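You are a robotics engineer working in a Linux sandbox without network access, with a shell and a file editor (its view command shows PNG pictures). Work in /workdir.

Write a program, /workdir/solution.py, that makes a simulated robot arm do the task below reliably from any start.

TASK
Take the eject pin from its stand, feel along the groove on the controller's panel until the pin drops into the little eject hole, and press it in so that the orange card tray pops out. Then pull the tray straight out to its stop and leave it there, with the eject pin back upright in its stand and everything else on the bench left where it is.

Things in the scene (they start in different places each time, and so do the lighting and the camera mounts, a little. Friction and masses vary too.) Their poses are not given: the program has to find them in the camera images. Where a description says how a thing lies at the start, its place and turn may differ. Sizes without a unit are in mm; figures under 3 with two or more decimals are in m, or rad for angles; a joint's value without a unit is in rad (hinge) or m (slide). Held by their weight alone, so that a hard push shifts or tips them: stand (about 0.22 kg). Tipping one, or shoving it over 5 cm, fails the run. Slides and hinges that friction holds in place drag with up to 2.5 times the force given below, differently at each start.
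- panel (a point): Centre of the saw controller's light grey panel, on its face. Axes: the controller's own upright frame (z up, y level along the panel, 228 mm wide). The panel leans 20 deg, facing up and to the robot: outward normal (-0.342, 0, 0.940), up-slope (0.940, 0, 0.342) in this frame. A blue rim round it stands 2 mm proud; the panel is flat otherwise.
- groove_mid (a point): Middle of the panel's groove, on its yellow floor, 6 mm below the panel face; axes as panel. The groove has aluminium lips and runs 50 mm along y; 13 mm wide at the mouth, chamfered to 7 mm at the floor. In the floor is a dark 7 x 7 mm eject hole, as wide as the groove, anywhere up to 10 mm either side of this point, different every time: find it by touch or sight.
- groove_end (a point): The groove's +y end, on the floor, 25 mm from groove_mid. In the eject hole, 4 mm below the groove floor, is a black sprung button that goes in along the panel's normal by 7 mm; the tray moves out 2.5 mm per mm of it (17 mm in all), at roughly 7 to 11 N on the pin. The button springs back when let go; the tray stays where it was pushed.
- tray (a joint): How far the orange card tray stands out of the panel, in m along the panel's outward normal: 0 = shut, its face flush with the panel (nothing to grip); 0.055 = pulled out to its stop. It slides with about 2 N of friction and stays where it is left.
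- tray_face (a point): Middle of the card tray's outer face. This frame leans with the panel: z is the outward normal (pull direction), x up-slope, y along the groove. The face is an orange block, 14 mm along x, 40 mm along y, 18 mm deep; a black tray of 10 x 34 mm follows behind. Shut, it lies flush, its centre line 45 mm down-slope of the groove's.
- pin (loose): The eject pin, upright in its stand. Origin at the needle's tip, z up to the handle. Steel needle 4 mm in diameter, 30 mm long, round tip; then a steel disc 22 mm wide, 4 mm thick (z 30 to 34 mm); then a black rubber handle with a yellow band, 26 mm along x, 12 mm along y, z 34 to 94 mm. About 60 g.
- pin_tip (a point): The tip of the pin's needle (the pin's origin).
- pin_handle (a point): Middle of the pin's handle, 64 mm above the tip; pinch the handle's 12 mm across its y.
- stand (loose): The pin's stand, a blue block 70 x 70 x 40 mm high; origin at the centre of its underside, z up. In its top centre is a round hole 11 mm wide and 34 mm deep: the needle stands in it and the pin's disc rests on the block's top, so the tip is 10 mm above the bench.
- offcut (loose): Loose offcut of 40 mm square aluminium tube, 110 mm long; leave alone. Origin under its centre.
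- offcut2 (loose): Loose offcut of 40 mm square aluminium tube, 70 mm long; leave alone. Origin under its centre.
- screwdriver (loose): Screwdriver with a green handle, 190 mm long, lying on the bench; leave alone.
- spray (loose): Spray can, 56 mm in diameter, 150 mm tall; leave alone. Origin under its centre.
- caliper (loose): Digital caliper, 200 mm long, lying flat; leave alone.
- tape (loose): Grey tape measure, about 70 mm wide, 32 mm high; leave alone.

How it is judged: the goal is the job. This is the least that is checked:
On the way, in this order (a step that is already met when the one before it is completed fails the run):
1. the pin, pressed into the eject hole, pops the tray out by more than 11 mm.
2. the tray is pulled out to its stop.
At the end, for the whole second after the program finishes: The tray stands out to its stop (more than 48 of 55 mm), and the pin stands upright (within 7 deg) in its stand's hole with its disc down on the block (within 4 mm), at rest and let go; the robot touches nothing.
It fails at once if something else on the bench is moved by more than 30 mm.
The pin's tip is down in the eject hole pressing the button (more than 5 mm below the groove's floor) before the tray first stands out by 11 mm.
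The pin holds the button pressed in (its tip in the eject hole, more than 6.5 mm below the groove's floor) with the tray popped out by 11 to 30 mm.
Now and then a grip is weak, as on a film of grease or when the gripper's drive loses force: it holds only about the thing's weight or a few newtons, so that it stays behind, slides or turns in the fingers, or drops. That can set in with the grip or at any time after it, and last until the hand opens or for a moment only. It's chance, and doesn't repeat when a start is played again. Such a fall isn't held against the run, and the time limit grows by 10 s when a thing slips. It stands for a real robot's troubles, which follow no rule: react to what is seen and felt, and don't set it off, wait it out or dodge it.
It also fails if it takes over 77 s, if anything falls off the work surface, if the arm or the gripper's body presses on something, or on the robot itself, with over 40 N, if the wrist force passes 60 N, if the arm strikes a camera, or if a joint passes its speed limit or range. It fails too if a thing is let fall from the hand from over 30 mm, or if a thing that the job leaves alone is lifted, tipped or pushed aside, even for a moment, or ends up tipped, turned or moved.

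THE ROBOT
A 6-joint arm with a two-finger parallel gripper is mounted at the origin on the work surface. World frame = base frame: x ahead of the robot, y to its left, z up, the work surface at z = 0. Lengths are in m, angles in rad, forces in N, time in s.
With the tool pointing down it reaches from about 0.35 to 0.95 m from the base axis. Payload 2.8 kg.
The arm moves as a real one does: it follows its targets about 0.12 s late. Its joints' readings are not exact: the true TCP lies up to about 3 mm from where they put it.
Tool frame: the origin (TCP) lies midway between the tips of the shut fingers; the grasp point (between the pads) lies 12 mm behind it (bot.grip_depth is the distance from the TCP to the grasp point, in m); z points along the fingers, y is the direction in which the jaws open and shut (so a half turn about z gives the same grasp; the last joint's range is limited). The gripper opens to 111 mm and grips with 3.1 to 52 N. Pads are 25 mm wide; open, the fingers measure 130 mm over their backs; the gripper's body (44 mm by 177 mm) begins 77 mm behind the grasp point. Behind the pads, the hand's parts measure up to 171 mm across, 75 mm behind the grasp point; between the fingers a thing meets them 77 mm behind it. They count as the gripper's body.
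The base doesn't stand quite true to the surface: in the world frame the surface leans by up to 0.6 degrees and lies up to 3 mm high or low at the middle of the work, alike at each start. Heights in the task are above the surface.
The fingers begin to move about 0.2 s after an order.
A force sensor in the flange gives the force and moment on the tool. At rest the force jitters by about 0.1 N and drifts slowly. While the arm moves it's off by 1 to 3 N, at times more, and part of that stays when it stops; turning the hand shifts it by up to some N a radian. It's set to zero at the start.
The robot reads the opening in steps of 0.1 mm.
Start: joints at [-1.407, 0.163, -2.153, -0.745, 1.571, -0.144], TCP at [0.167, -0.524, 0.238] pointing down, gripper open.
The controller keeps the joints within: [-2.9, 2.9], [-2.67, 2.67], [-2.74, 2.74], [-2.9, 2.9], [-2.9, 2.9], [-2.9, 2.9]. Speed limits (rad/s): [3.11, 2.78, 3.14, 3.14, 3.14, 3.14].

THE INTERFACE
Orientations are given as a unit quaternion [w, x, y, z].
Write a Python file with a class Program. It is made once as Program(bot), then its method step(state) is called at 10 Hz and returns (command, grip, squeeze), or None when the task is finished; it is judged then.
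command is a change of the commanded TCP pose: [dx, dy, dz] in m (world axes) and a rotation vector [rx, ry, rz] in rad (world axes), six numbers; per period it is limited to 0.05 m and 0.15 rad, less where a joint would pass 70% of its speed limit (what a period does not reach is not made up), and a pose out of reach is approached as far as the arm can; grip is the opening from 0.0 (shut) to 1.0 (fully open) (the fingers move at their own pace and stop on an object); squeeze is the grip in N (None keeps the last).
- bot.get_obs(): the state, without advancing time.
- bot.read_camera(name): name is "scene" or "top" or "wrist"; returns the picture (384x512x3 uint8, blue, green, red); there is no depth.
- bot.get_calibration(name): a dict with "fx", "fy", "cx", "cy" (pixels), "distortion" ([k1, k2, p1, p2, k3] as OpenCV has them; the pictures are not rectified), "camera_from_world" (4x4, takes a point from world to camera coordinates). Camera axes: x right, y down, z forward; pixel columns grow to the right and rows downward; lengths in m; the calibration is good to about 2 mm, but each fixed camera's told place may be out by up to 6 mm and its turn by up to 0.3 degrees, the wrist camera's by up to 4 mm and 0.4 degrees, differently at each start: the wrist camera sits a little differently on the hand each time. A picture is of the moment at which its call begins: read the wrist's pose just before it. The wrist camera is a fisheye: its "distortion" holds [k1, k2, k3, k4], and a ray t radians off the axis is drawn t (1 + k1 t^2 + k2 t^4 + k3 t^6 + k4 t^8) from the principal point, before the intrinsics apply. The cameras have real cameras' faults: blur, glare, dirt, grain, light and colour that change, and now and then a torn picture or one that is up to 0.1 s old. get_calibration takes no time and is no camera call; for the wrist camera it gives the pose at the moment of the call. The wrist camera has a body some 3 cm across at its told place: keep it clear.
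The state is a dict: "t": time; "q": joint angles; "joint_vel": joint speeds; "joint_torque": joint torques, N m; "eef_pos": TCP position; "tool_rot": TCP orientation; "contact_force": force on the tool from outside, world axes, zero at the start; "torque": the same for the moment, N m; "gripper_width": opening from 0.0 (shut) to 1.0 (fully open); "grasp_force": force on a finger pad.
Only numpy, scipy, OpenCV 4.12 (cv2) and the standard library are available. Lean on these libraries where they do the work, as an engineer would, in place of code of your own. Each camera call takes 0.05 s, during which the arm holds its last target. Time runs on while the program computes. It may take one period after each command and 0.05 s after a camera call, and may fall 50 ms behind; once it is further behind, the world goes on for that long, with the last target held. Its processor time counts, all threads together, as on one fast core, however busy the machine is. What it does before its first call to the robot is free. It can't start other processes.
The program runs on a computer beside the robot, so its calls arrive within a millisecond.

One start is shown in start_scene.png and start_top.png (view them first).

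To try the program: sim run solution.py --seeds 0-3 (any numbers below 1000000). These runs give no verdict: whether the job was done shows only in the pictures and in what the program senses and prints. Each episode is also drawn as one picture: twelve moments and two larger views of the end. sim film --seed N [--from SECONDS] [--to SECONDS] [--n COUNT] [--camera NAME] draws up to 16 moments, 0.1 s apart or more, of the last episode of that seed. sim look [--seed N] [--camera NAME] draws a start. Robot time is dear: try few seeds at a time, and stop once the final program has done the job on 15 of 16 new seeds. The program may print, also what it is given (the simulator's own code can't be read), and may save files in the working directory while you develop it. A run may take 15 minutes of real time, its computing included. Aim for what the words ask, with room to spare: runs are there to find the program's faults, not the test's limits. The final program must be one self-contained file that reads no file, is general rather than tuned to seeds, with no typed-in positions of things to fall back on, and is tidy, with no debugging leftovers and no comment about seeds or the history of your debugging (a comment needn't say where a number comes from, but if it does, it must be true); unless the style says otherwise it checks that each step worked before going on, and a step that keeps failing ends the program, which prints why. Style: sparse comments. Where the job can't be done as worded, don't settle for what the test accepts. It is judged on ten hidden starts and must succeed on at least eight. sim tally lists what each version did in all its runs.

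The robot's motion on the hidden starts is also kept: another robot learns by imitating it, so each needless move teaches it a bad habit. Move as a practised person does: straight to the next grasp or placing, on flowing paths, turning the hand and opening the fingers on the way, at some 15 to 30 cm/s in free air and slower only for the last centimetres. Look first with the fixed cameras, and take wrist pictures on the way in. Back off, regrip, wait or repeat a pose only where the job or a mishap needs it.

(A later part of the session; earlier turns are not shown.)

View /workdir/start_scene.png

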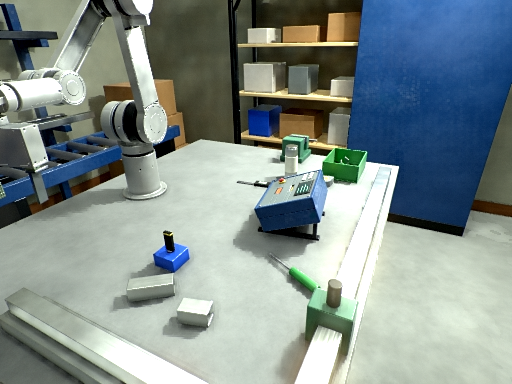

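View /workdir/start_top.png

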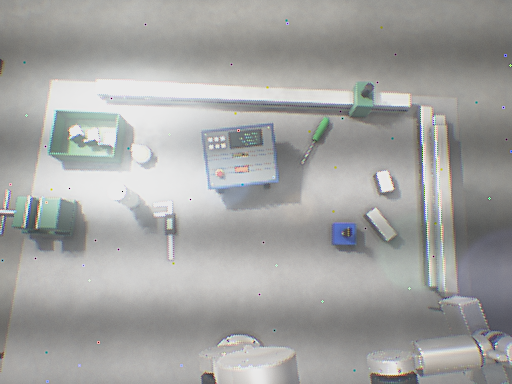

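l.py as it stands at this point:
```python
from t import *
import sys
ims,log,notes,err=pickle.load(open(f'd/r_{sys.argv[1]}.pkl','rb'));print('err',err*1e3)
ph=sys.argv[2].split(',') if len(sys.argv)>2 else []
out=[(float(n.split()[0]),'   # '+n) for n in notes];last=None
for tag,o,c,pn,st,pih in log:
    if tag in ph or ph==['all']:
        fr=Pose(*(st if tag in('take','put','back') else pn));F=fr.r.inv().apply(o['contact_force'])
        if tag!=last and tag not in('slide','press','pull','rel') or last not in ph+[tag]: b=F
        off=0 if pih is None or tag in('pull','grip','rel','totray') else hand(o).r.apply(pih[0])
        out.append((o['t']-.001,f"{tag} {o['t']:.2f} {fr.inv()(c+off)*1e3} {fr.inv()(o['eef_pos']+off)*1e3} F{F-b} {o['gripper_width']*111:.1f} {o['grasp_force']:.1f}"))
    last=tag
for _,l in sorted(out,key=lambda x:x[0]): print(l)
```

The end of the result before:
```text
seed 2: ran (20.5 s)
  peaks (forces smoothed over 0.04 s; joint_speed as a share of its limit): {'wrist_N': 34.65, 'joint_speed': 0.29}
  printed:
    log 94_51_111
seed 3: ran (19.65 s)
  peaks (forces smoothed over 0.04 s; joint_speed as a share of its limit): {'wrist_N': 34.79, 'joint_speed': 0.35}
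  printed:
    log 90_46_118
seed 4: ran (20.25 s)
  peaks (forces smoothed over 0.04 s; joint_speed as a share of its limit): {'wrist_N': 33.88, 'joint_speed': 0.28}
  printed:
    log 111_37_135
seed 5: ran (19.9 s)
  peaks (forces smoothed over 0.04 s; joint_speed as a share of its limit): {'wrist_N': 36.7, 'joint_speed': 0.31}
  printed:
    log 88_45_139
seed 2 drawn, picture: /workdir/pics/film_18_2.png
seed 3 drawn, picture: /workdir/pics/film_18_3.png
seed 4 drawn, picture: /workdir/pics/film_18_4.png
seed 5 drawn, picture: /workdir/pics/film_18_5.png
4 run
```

```bash
cd /workdir; python3 l.py 94_51_111 land,slide,press,put,grip,pull,rel; python3 l.py 111_37_135 land,slide,press,grip,pull;  python3 l.py 90_46_118; python3 l.py 88_45_139
```

View /workdir/pics/film_18_3.png

```text
err [ 2.1 -0.   0.3]
   # 1.70 stand [ 465.8 -260.7   43.2] [ -0.   -0.  -27.4] 1.0000
   # 1.95 stand [ 465.6 -259.9   42.7] [ -0.   -0.  -27.8] 1.0000
   # 2.20 stand [ 466.6 -260.2   43.1] [ -0.   -0.  -27.9] 1.0000
   # 3.45 grasp [-0.001  -0.0004  0.0399] 0.0117 (-0.0485 38.5619)
   # 3.90 band (-0.0485 32.0963) (-0.0485 38.5619)
   # 4.55 band (-0.0485 30.1199) (-0.0485 38.5619)
   # 5.20 band (-0.0488 29.5766) (-0.0485 38.5619)
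   # 5.20 panel [553.7  49.1 131.5] [ -0.1 -20.  -11.7] 1.0000
   # 5.20 hole [-0.001  0.005 -0.006]
   # 5.45 band (-0.0485 34.6506) (-0.0485 38.5619)
   # 5.45 panel [553.6  49.6 131.9] [ -0.1 -20.1 -11.8] 1.0000
   # 5.45 hole [-0.001  0.004 -0.006]
   # 5.70 band (-0.0485 39.0919) (-0.0485 38.5619)
   # 5.70 panel [553.4  49.9 131.4] [ -0.  -20.1 -11.9] 1.0000
   # 5.70 hole [-0.001  0.004 -0.006]
   # 5.95 band (-0.0485 41.7746) (-0.0485 38.5619)
   # 5.95 panel [555.1  50.2 126.5] [  0.5 -20.  -12.1] 0.9888
   # 5.95 hole [-0.001   0.0045 -0.006 ]
land 6.30 [-0.1 -6.3  1. ] [-2.2 -7.5  7.5] F[0. 0. 0.] 11.7 40.0
land 6.40 [-0.2 -6.1  0.2] [-2.8 -7.   1.2] F[-1.5  0.7  0.6] 11.7 40.0
land 6.50 [-0.1 -5.9 -0.6] [-1.5 -6.7  0.2] F[-2.1  0.   0.6] 11.7 40.0
land 6.60 [ 0.1 -5.7 -1.4] [ 0.4 -6.3  1. ] F[-1.9  0.2  0.9] 11.7 40.0
land 6.70 [ 0.2 -5.5 -2.2] [ 1.  -6.1  0.6] F[-1.2  0.7  0.6] 11.7 40.0
land 6.80 [ 0.1 -5.3 -3. ] [ 0.7 -5.9 -0.8] F[-0.5  0.9  0.2] 11.7 40.0
land 6.90 [ 0.1 -5.1 -3.8] [ 0.4 -5.7 -2.2] F[-1.   0.9  0.9] 11.7 40.0
land 7.00 [ 0.1 -4.9 -4.6] [ 0.4 -5.5 -3.2] F[-0.9  0.8  1.2] 11.7 40.0
land 7.10 [ 0.1 -4.7 -5.4] [ 0.4 -5.3 -4. ] F[-1.6  0.3  2. ] 11.7 40.0
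slide 7.20 [ 0.1 -4.5 -6.2] [ 0.8 -5.2 -4.4] F[-3.6 -0.3  9.1] 11.7 40.0
slide 7.30 [ 0.2 -3.6 -6.2] [ 1.1 -5.  -4.8] F[-6.  -1.5 16.6] 11.7 40.0
slide 7.40 [ 0.  -2.8 -5.9] [ 1.2 -4.7 -4.8] F[-5.6 -2.7 14.4] 11.7 40.0
slide 7.50 [-0.1 -1.9 -5.6] [ 1.2 -4.1 -4.7] F[-5.2 -3.4 11.6] 11.7 40.0
slide 7.60 [-0.2 -1.  -5.5] [ 1.1 -3.1 -4.5] F[-4.1 -2.8  8.9] 11.7 40.0
slide 7.70 [-0.2 -0.1 -5.5] [ 1.1 -1.9 -4.4] F[-3.8 -1.8  5. ] 11.7 40.0
slide 7.80 [-0.2  0.9 -5.5] [ 1.1 -0.7 -4.2] F[-4.4 -0.8  2.8] 11.7 40.0
slide 7.90 [-0.3  1.8 -5.6] [ 1.   0.5 -4.3] F[-3.2 -0.5  3.1] 11.7 40.0
press 8.00 [-0.3  2.7 -5.7] [ 0.8  1.7 -4.6] F[-0.8  0.3  1.6] 11.7 40.0
   # 8.00 drop [ 0.0008  0.0017 -0.0046] 0.0043 -0.0046
press 8.10 [-0.4  2.7 -6.9] [ 0.7  2.3 -4.7] F[-0.6  0.5  1.5] 11.7 40.0
press 8.20 [-0.4  2.7 -8.1] [ 0.6  2.5 -5.3] F[-0.7  1.2  1.5] 11.7 40.0
press 8.30 [-0.6  2.7 -9.3] [-0.5  2.6 -7.5] F[-1.1  3.6  1.5] 11.7 40.0
press 8.40 [ -0.6   2.7 -10.5] [-0.6  2.6 -9. ] F[-3.4  2.6 14.7] 11.7 40.0
press 8.50 [ -0.6   2.7 -11.7] [ -0.6   2.7 -10.1] F[-2.7  1.7 14.6] 11.7 40.0
press 8.60 [ -0.6   2.7 -12.9] [ -0.6   2.8 -11.2] F[-3.3  1.2 15. ] 11.7 40.0
press 8.70 [ -0.6   2.7 -14.1] [ -0.6   2.8 -12.4] F[-3.5  0.7 15.7] 11.7 40.0
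press 8.80 [ -0.6   2.7 -14.6] [ -0.6   2.9 -13.5] F[-2.5  0.  15.6] 11.7 40.0
press 8.90 [ -0.6   2.7 -15.1] [ -0.7   2.9 -14.2] F[-2.2  0.5 15.4] 11.7 40.0
press 9.00 [ -0.6   2.7 -15.6] [ -0.6   2.9 -14.7] F[-2.6  0.2 15.6] 11.7 40.0
press 9.10 [ -0.6   2.7 -16.1] [ -0.6   2.9 -15.1] F[-2.9  0.2 16. ] 11.7 40.0
press 9.20 [ -0.6   2.7 -16.6] [ -0.6   3.  -15.6] F[-3.2 -0.5 15.9] 11.7 40.0
   # 9.30 pressed 0.0114 [-3.2877 -1.9717 18.4311]
   # 9.30 band (-0.0485 40.7618) (-0.0485 38.5619)
   # 9.75 band (-0.0488 43.2357) (-0.0485 38.5619)
   # 10.40 band (-0.0488 28.7989) (-0.0485 38.5619)
   # 11.05 band (-0.0485 29.7779) (-0.0485 38.5619)
   # 11.70 band (-0.0485 33.2202) (-0.0485 38.5619)
put 11.95 [ 0.2 -0.   7. ] [ 2.7  1.7 14.2] F[0. 0. 0.] 11.7 40.0
put 12.05 [ 0.1 -0.   5. ] [1.2 0.8 8.5] F[ 0.2 -0.2 -1.9] 11.7 40.0
put 12.15 [ 0. -0.  3.] [0.7 0.2 5.8] F[-0.7  0.4 -1.8] 11.7 40.0
put 12.25 [ 0.1 -0.   1. ] [ 1.  -0.2  4.5] F[-0.1  0.  -1.5] 11.7 40.0
put 12.35 [ 0.1 -0.  -1. ] [ 1.  -0.4  2.7] F[ 0.3 -0.1 -1.1] 11.7 40.0
put 12.45 [ 0.1 -0.  -3. ] [ 0.7 -0.4  0.3] F[-0.3 -0.2 -1.2] 11.7 40.0
put 12.55 [ 0.1 -0.  -5. ] [ 0.5 -0.4 -2. ] F[-0.1 -0.7 -1.6] 11.7 40.0
put 12.65 [  0.1  -0.  -11. ] [ 0.7 -0.4 -4.2] F[-0.6 -0.9 -0.7] 11.7 40.0
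put 12.75 [  0.2  -0.  -17. ] [ 1.2 -0.5 -8.6] F[-0.2  0.3 -1. ] 11.7 40.0
put 12.85 [  0.1  -0.  -23. ] [  0.4  -0.4 -15.8] F[-0.9 -0.1 -0.2] 11.7 40.0
put 12.95 [ -0.    0.  -26.5] [ -0.3  -0.3 -22.7] F[ 0.4 -0.1 -1.4] 11.7 40.0
put 13.05 [ -0.1   0.  -28.2] [ -0.8  -0.2 -27.2] F[-0.1  0.5 -1.9] 11.7 40.0
put 13.15 [ -0.    0.  -29.1] [ -0.5  -0.2 -28.5] F[-0.2 -0.5 -1.2] 11.7 40.0
put 13.25 [  0.   -0.  -29.7] [  0.   -0.3 -28.5] F[-0.9 -0.5 -0.8] 11.7 40.0
put 13.35 [  0.1  -0.  -30.3] [  0.3  -0.4 -28.6] F[-0.6 -0.7 -1.4] 11.7 40.0
put 13.45 [  0.1  -0.  -30.9] [  0.2  -0.3 -29.3] F[-0.9 -1.1 -1.1] 11.7 40.0
put 13.55 [  0.1  -0.  -31.5] [  0.2  -0.3 -30.1] F[-2.2 -0.7  4.9] 11.7 40.0
   # 13.55 put -0.0301 [-1.4665 -0.0609  6.0146]
put 13.65 [  0.2  -0.  -31.5] [  0.7  -0.4 -30.1] F[-2.8  0.5 10.4] 11.7 40.0
put 13.75 [  0.2  -0.  -31.5] [  0.8  -0.4 -30.1] F[-3.2  0.6 10.5] 11.7 40.0
   # 15.65 panel [553.2  50.1 131.9] [ -0.5 -19.8 -11.8] 0.8914
   # 15.65 tray 0.0170
   # 15.90 panel [553.3  49.6 131.1] [  0.3 -19.6 -11.9] 0.8894
   # 15.90 tray 0.0190
   # 16.15 panel [553.5  49.8 130.9] [  0.1 -19.9 -12.1] 0.8857
   # 16.15 tray 0.0180
grip 16.60 [-45.    0.    4.5] [-48.5  -2.1   9.9] F[0. 0. 0.] 60.1 0.0
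grip 16.70 [-45.    0.    4.5] [-48.5  -1.8   4.4] F[ 0.6  0.  -0.3] 60.1 0.0
grip 16.80 [-45.    0.    4.5] [-46.7  -1.3   4.5] F[ 0.1 -0.2 -0.2] 60.1 0.0
grip 16.90 [-45.    0.    4.5] [-45.7  -0.9   4.9] F[ 0.4 -0.4  0.6] 52.4 0.0
grip 17.00 [-45.    0.    4.5] [-45.2  -0.7   5.1] F[ 0.9 -1.1 -1. ] 40.6 1.4
pull 17.10 [-45.    0.    4.5] [-45.2  -0.3   5.1] F[-1.8 -0.2 -1.2] 39.9 16.0
pull 17.20 [-45.   0.   6.] [-45.2  -0.3   5.1] F[-1.7 -0.2 -1. ] 39.9 16.0
pull 17.30 [-45.   0.   9.] [-45.1  -0.3   5.4] F[-11.   -1.4  -5.1] 39.9 16.0
pull 17.40 [-45.6   0.   13.5] [-45.   -0.3   6.8] F[-20.8  -0.6  -5.6] 39.9 16.0
pull 17.50 [-46.9   0.   18.5] [-45.1  -0.4  11.2] F[-19.    4.   -6.1] 39.9 16.0
pull 17.60 [-48.1   0.1  23.5] [-45.1  -0.4  16.7] F[-15.8   8.1  -4.7] 39.9 16.0
pull 17.70 [-49.1   0.6  28.5] [-45.2  -0.5  22.3] F[-13.4  12.3  -5.5] 39.9 16.0
pull 17.80 [-49.9   1.3  33.5] [-45.2  -0.5  27.5] F[-11.2  13.1  -4.5] 39.9 16.0
pull 17.90 [-50.5   2.1  37.8] [-45.3  -0.4  32.7] F[-8.6  5.2 -5. ] 39.9 16.0
pull 18.00 [-51.    2.3  40.3] [-45.3  -0.4  37.4] F[-7.7  2.3 -5. ] 39.9 16.0
pull 18.10 [-51.4   2.3  41.8] [-45.3  -0.4  40.6] F[-6.9  1.3 -4.6] 39.9 16.0
pull 18.20 [-51.7   2.3  42.7] [-45.4  -0.5  42.5] F[-0.7  2.1 -4. ] 39.9 16.0
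rel 18.30 [-51.7   2.3  43.3] [-45.7  -0.5  43. ] F[ 17.3   3.1 -29.4] 39.9 15.9
   # 18.30 pulled 0.0379 [ 17.319    3.1393 -29.3768]
rel 18.40 [-51.7   2.3  43.3] [-45.9  -0.5  43.2] F[ 14.8   2.2 -30.5] 39.9 16.0
rel 18.50 [-51.7   2.3  43.3] [-45.9  -0.5  43.2] F[ 15.5   2.7 -30.9] 39.9 16.0
rel 18.60 [-51.7   2.3  43.3] [-47.   -0.3  43.6] F[ 0.5  0.8 -0.4] 47.5 0.0
   # 18.60 tray 0.0550
rel 18.75 [-51.2   2.1  46.8] [-48.5   0.8  44.6] F[ 0.8  0.6 -0.2] 59.2 0.0
rel 18.85 [-49.5   1.6  56.9] [-50.4   1.1  46.3] F[ 1.2  1.  -1.3] 59.9 0.0
rel 18.95 [-47.2   0.8  71.4] [-50.1   0.8  54.2] F[ 0.2  1.  -1.3] 59.9 0.0
rel 19.05 [-45.6   0.2  81.6] [-46.9   0.4  68.6] F[-0.4 -0.  -0.8] 60.1 0.0
rel 19.15 [-45.4   1.1  84.5] [-42.9   1.3  82.5] F[1.1 0.9 0.5] 60.1 0.0
   # 19.15 panel [553.3  49.5 131.6] [  0.5 -19.7 -11.9] 0.8813
   # 19.15 tray 0.0570
err [-1.3  0.4 -1.9]
   # 2.10 stand [ 566.  -187.3   40. ] [ 0.  -0.   4.3] 1.0000
   # 2.35 stand [ 566.  -187.8   40.2] [ 0. -0.  4.] 0.9412
   # 2.60 stand [ 565.9 -188.    40.1] [ 0.  -0.   3.6] 0.9388
   # 3.85 grasp [ 0.0002 -0.0002  0.0392] 0.0117 (-0.0508 10.9171)
   # 4.30 band (-0.0503 10.9240) (-0.0508 10.9171)
   # 4.95 band (-0.0503 8.7612) (-0.0508 10.9171)
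   # 5.20 band (-0.0505 11.5823) (-0.0508 10.9171)
   # 5.20 panel [685.2   1.9 133.2] [ -0.3 -19.1 -14. ] 0.9880
   # 5.20 hole [ 0.    -0.005 -0.006]
   # 5.45 band (-0.0505 11.5008) (-0.0508 10.9171)
   # 5.45 panel [685.4   1.9 132.4] [ -0.3 -19.2 -13.9] 0.9600
   # 5.45 hole [-0.0005 -0.0035 -0.006 ]
   # 5.70 band (-0.0508 12.3665) (-0.0508 10.9171)
   # 5.70 panel [685.6   1.8 132. ] [ -0.2 -19.1 -13.9] 0.9162
   # 5.70 hole [-0.001 -0.003 -0.006]
   # 5.95 band (-0.0510 13.3224) (-0.0508 10.9171)
   # 5.95 panel [685.7   1.4 131.9] [  0.4 -19.  -13.9] 0.9290
   # 5.95 hole [-0.001 -0.003 -0.006]
land 6.30 [  0.1 -13.8   1. ] [  0.8 -15.1   7.2] F[0. 0. 0.] 11.7 40.0
land 6.40 [ -0.1 -13.6   0.2] [ -1.1 -14.5   0.2] F[ 0.5  0.  -0.9] 11.7 40.0
land 6.50 [ -0.1 -13.4  -0.6] [ -0.6 -14.1  -0.5] F[ 0.2  0.7 -0.4] 11.7 40.0
land 6.60 [  0.1 -13.2  -1.4] [  0.6 -13.8   0.2] F[ 0.4  0.8 -0. ] 11.7 40.0
land 6.70 [  0.1 -13.   -2.1] [  1.3 -13.6   0.6] F[ 0.8  0.1 -0.8] 11.7 40.0
land 6.80 [  0.1 -12.8  -2.9] [  1.3 -13.4  -0.3] F[ 0.6  0.8 -0.5] 11.7 40.0
land 6.90 [  0.1 -12.6  -3.8] [  0.7 -13.2  -1.8] F[ 1.3  0.7 -0.9] 11.7 40.0
land 7.00 [  0.  -12.4  -4.6] [  0.4 -13.1  -3.1] F[ 0.8  0.  -0.9] 11.7 40.0
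land 7.10 [  0.  -12.2  -5.4] [  0.4 -12.9  -4. ] F[ 0.6  0.2 -0.2] 11.7 40.0
land 7.20 [  0.  -12.   -6.2] [  0.4 -12.6  -4.7] F[ 1.1  0.5 -0.7] 11.7 40.0
land 7.30 [  0.  -11.8  -7. ] [  0.5 -12.4  -5.5] F[ 1.6  0.9 -0.6] 11.7 40.0
land 7.40 [  0.  -11.6  -7.8] [  0.4 -12.2  -6.3] F[ 0.9  1.1 -0.6] 11.7 40.0
land 7.50 [  0.  -11.4  -8.6] [  0.4 -12.   -7.2] F[ 0.1  0.8 -0.8] 11.7 40.0
land 7.60 [  0.1 -11.2  -9.4] [  0.5 -11.9  -7.9] F[-0.2  0.7  0.7] 11.7 40.0
slide 7.70 [  0.1 -11.  -10.2] [  0.9 -11.7  -8.3] F[-2.3 -0.2  6.5] 11.7 40.0
slide 7.80 [  0.1 -10.2 -10.1] [  1.3 -11.5  -8.6] F[-4.6 -1.  12.5] 11.7 40.0
slide 7.90 [-0.  -9.3 -9.9] [  1.4 -11.2  -8.6] F[-3.6 -2.  10.7] 11.7 40.0
slide 8.00 [-0.2 -8.4 -9.8] [  1.4 -10.7  -8.5] F[-3.3 -2.3  9.2] 11.7 40.0
slide 8.10 [-0.2 -7.5 -9.7] [ 1.3 -9.8 -8.4] F[-2.5 -2.8  6.7] 11.7 40.0
slide 8.20 [-0.3 -6.6 -9.7] [ 1.2 -8.7 -8.3] F[-1.3 -1.2  4. ] 11.7 40.0
slide 8.30 [-0.3 -5.7 -9.7] [ 1.2 -7.4 -8.1] F[-1.   0.9  1.2] 11.7 40.0
press 8.40 [-0.3 -4.7 -9.8] [ 1.1 -6.1 -8. ] F[-0.8  1.  -0.7] 11.7 40.0
   # 8.40 drop [ 0.0011 -0.0061 -0.008 ] -0.0033 -0.0084
press 8.50 [ -0.3  -4.7 -11. ] [ 1.  -5.1 -8.5] F[-0.5  0.9 -0.7] 11.7 40.0
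press 8.60 [ -0.3  -4.7 -12.2] [ 0.7 -4.9 -9.7] F[ 0.3  0.3 -1.1] 11.7 40.0
press 8.70 [ -0.4  -4.7 -13.4] [ -0.   -4.9 -11.5] F[ 0.7  0.7 -0.8] 11.7 40.0
press 8.80 [ -0.5  -4.7 -14.6] [  0.   -4.8 -12.8] F[-1.4 -0.  12.8] 11.7 40.0
press 8.90 [ -0.5  -4.7 -15.8] [  0.   -4.8 -13.8] F[-0.3 -0.3 13.7] 11.7 40.0
press 9.00 [ -0.5  -4.7 -17. ] [  0.1  -4.7 -14.9] F[-1.3 -0.9 13.3] 11.7 40.0
press 9.10 [ -0.5  -4.7 -18.2] [  0.1  -4.7 -16.1] F[-0.8 -1.2 14.4] 11.7 40.0
press 9.20 [ -0.5  -4.7 -18.7] [  0.1  -4.6 -17.2] F[-1.  -0.9 15. ] 11.7 40.0
press 9.30 [ -0.5  -4.7 -19.2] [  0.1  -4.6 -17.9] F[-0.9 -1.6 14.5] 11.7 40.0
press 9.40 [ -0.5  -4.8 -19.7] [  0.1  -4.6 -18.4] F[-1.3 -1.6 14.7] 11.7 40.0
press 9.50 [ -0.5  -4.8 -20.2] [  0.1  -4.6 -18.8] F[-1.2 -2.  15. ] 11.7 40.0
press 9.60 [ -0.5  -4.8 -20.7] [  0.1  -4.6 -19.2] F[-1.  -2.2 15. ] 11.7 40.0
press 9.70 [ -0.5  -4.9 -21.2] [  0.1  -4.5 -19.7] F[-1.1 -2.3 16.6] 11.7 40.0
   # 9.80 pressed 0.0115 [-4.1439 -3.7859 21.4855]
   # 9.80 band (-0.0505 11.7109) (-0.0508 10.9171)
   # 10.25 band (-0.0508 12.3926) (-0.0508 10.9171)
   # 10.90 band (-0.0505 10.8996) (-0.0508 10.9171)
   # 11.55 band (-0.0505 9.4212) (-0.0508 10.9171)
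   # 13.70 put -0.0301 [-2.0261  1.3085  7.4982]
   # 15.40 panel [685.4   2.2 132.4] [ -0.2 -19.2 -13.8] 0.8542
   # 15.40 tray 0.0200
   # 15.65 panel [685.8   1.8 131.6] [  0.1 -19.  -13.9] 0.8451
   # 15.65 tray 0.0210
   # 15.90 panel [685.8   1.4 131.6] [  0.6 -19.1 -13.9] 0.8810
   # 15.90 tray 0.0210
grip 16.35 [-45.    0.    4.5] [-45.9  -3.   10.3] F[0. 0. 0.] 60.1 0.0
grip 16.45 [-45.    0.    4.5] [-46.6  -2.4   4.2] F[0.6 0.7 0.3] 60.1 0.0
grip 16.55 [-45.    0.    4.5] [-45.6  -2.1   4.1] F[0.5 0.3 0.1] 60.1 0.0
grip 16.65 [-45.    0.    4.5] [-45.1  -1.9   4.4] F[ 0.7  0.8 -0.2] 52.4 0.0
grip 16.75 [-45.    0.    4.5] [-45.   -1.1   4.5] F[ 3.8 14.5 -5. ] 40.8 6.9
pull 16.85 [-45.    0.    4.5] [-45.   -0.5   4.5] F[ 1.2 -1.3 -2.9] 39.9 16.0
pull 16.95 [-45.   0.   6.] [-45.   -0.5   4.5] F[ 1.8 -1.2 -3.7] 39.9 16.0
pull 17.05 [-45.   0.   9.] [-44.9  -0.5   4.8] F[-4.8 -2.6 -4.8] 39.9 16.0
pull 17.15 [-45.2  -0.   13.5] [-44.8  -0.5   6.9] F[-18.5  -6.7  -5. ] 39.9 16.0
pull 17.25 [-46.4  -0.4  18.5] [-44.9  -0.5  11.1] F[-16.8  -6.2  -6. ] 39.9 16.0
pull 17.35 [-47.4  -0.7  23.5] [-45.   -0.5  16.8] F[-14.6  -3.1  -5.1] 39.9 16.0
pull 17.45 [-48.3  -0.7  28.5] [-45.2  -0.5  22.6] F[-11.5  -2.2  -5.7] 39.9 16.0
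pull 17.55 [-48.9  -0.7  33.5] [-45.3  -0.5  28.1] F[-9.1 -2.  -5.1] 39.9 16.0
pull 17.65 [-49.4  -0.7  37.5] [-45.4  -0.5  33.4] F[-7.1 -2.5 -5.1] 39.9 16.0
pull 17.75 [-49.8  -0.8  39.9] [-45.5  -0.5  38. ] F[-6.9 -2.9 -5.2] 39.9 16.0
pull 17.85 [-50.1  -0.8  41.4] [-45.6  -0.5  41. ] F[-6.8 -2.3 -4.3] 39.9 16.0
   # 17.95 pulled 0.0377 [ 13.3907   2.1419 -30.5738]
   # 18.25 tray 0.0580
   # 18.90 panel [685.8   1.5 131.9] [  0.4 -19.1 -13.9] 0.8381
   # 18.90 tray 0.0600
err [-0.9  0.5  2.5]
   # 1.70 stand [ 452.  -227.7   45.4] [-0.  -0.   1.4] 1.0000
   # 1.95 stand [ 452.4 -226.9   45.4] [-0.  -0.   1.3] 1.0000
   # 2.20 stand [ 452.3 -226.8   44.2] [-0.  -0.   1.7] 0.9608
   # 2.45 stand [ 452.7 -226.9   43.4] [-0.  -0.   1.7] 0.9565
   # 3.60 grasp [-0.0006 -0.0005  0.0403] 0.0117 (-0.0465 13.2784)
   # 4.05 band (-0.0467 12.3115) (-0.0465 13.2784)
   # 4.70 band (-0.0465 11.0356) (-0.0465 13.2784)
   # 4.95 band (-0.0467 11.1129) (-0.0465 13.2784)
   # 4.95 panel [593.6 -27.5 134.1] [ -0.5 -19.3   1.4] 1.0000
   # 4.95 hole [-0.0005 -0.0025 -0.006 ]
   # 5.20 band (-0.0465 11.1719) (-0.0465 13.2784)
   # 5.20 panel [593.6 -26.9 133.1] [ -0.5 -19.2   1.4] 0.9877
   # 5.20 hole [-0.0005 -0.002  -0.006 ]
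   # 5.45 band (-0.0467 11.6555) (-0.0465 13.2784)
   # 5.45 panel [594.  -26.8 131.5] [ -0.1 -19.4   1.3] 1.0000
   # 5.45 hole [-0.001  -0.0015 -0.006 ]
   # 5.70 band (-0.0467 11.6938) (-0.0465 13.2784)
   # 5.70 panel [593.9 -27.2 131.2] [  0.4 -19.4   1.3] 1.0000
   # 5.70 hole [-0.001 -0.002 -0.006]
   # 6.15 band (-0.0467 12.1316) (-0.0465 13.2784)
   # 8.00 drop [ 0.0017 -0.0041 -0.004 ] -0.0020 -0.0040
   # 9.20 pressed 0.0111 [-1.2133 -0.3315 15.7576]
   # 9.20 band (-0.0465 12.0516) (-0.0465 13.2784)
   # 9.65 band (-0.0465 11.9994) (-0.0465 13.2784)
   # 10.30 band (-0.0467 11.2502) (-0.0465 13.2784)
   # 10.95 band (-0.0467 11.1630) (-0.0465 13.2784)
   # 13.10 put -0.0300 [-1.2119  0.7249  5.6399]
   # 14.80 panel [593.6 -26.5 132.4] [ -0.3 -19.3   1.3] 0.9510
   # 14.80 tray 0.0190
   # 15.05 panel [594.  -27.1 131.3] [  0.4 -19.4   1.3] 0.8964
   # 15.05 tray 0.0200
   # 15.30 panel [593.9 -27.2 130.7] [  0.3 -20.    1.1] 0.8619
   # 15.30 tray 0.0190
   # 17.35 pulled 0.0379 [ 17.2059  -0.8675 -29.1777]
   # 17.65 tray 0.0560
   # 18.30 panel [594.1 -27.1 130.9] [  0.4 -20.    1.1] 0.8341
   # 18.30 tray 0.0560
err [-3.4 -0.4 -0.6]
   # 1.70 stand [ 446.1 -230.4   42.1] [ -0.   -0.  -23.8] 1.0000
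   # 1.95 stand [ 446.4 -230.4   43.7] [ -0.   -0.  -23.8] 1.0000
   # 2.20 stand [ 446.4 -230.3   42.1] [ -0.  -0. -24.] 0.9375
   # 3.45 grasp [-0.0003  0.0004  0.0408] 0.0117 (-0.0465 4.0633)
   # 3.90 band (-0.0467 3.3659) (-0.0465 4.0633)
   # 4.55 band (-0.0465 3.1309) (-0.0465 4.0633)
   # 5.20 band (-0.0450 2.2492) (-0.0465 4.0633)
   # 5.45 band (-0.0447 2.6368) (-0.0465 4.0633)
   # 5.45 panel [698.8  47.1 134.3] [ -0.3 -19.5  -7.9] 0.9590
   # 5.45 hole [-0.0005 -0.003  -0.006 ]
   # 5.70 band (-0.0450 3.0964) (-0.0465 4.0633)
   # 5.70 panel [699.2  47.4 132.8] [ -0.2 -19.6  -8. ] 0.9758
   # 5.70 hole [-0.001  -0.0025 -0.006 ]
   # 5.95 band (-0.0447 3.3695) (-0.0465 4.0633)
   # 5.95 panel [699.   46.9 132.4] [  0.8 -19.5  -8.1] 1.0000
   # 5.95 hole [-0.001 -0.002 -0.006]
   # 7.80 drop [ 0.0013 -0.0062 -0.0013] -0.0025 -0.0018
   # 9.10 pressed 0.0113 [-2.4204  2.2448 17.8985]
   # 9.10 band (-0.0447 3.6293) (-0.0465 4.0633)
   # 9.55 band (-0.0450 3.2823) (-0.0465 4.0633)
   # 10.20 band (-0.0447 2.8579) (-0.0465 4.0633)
   # 10.85 band (-0.0440 2.0662) (-0.0465 4.0633)
   # 11.50 band (-0.0445 2.3976) (-0.0465 4.0633)
   # 12.95 put -0.0261 [-7.3029  1.2836 27.9041]
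   # 15.05 panel [698.7  47.9 133.8] [ -0.3 -19.1  -8. ] 0.8699
   # 15.05 tray 0.0200
   # 15.30 panel [699.2  47.4 132.4] [  0.2 -19.2  -8.1] 0.8829
   # 15.30 tray 0.0210
   # 15.55 panel [699.   46.9 132. ] [  0.6 -20.   -8.1] 0.8952
   # 15.55 tray 0.0160
   # 17.60 pulled 0.0381 [ 11.7649   1.2711 -33.0233]
   # 17.90 tray 0.0550
   # 18.55 panel [698.8  46.7 132.3] [  1.  -20.3  -8.1] 0.8810
   # 18.55 tray 0.0550
```

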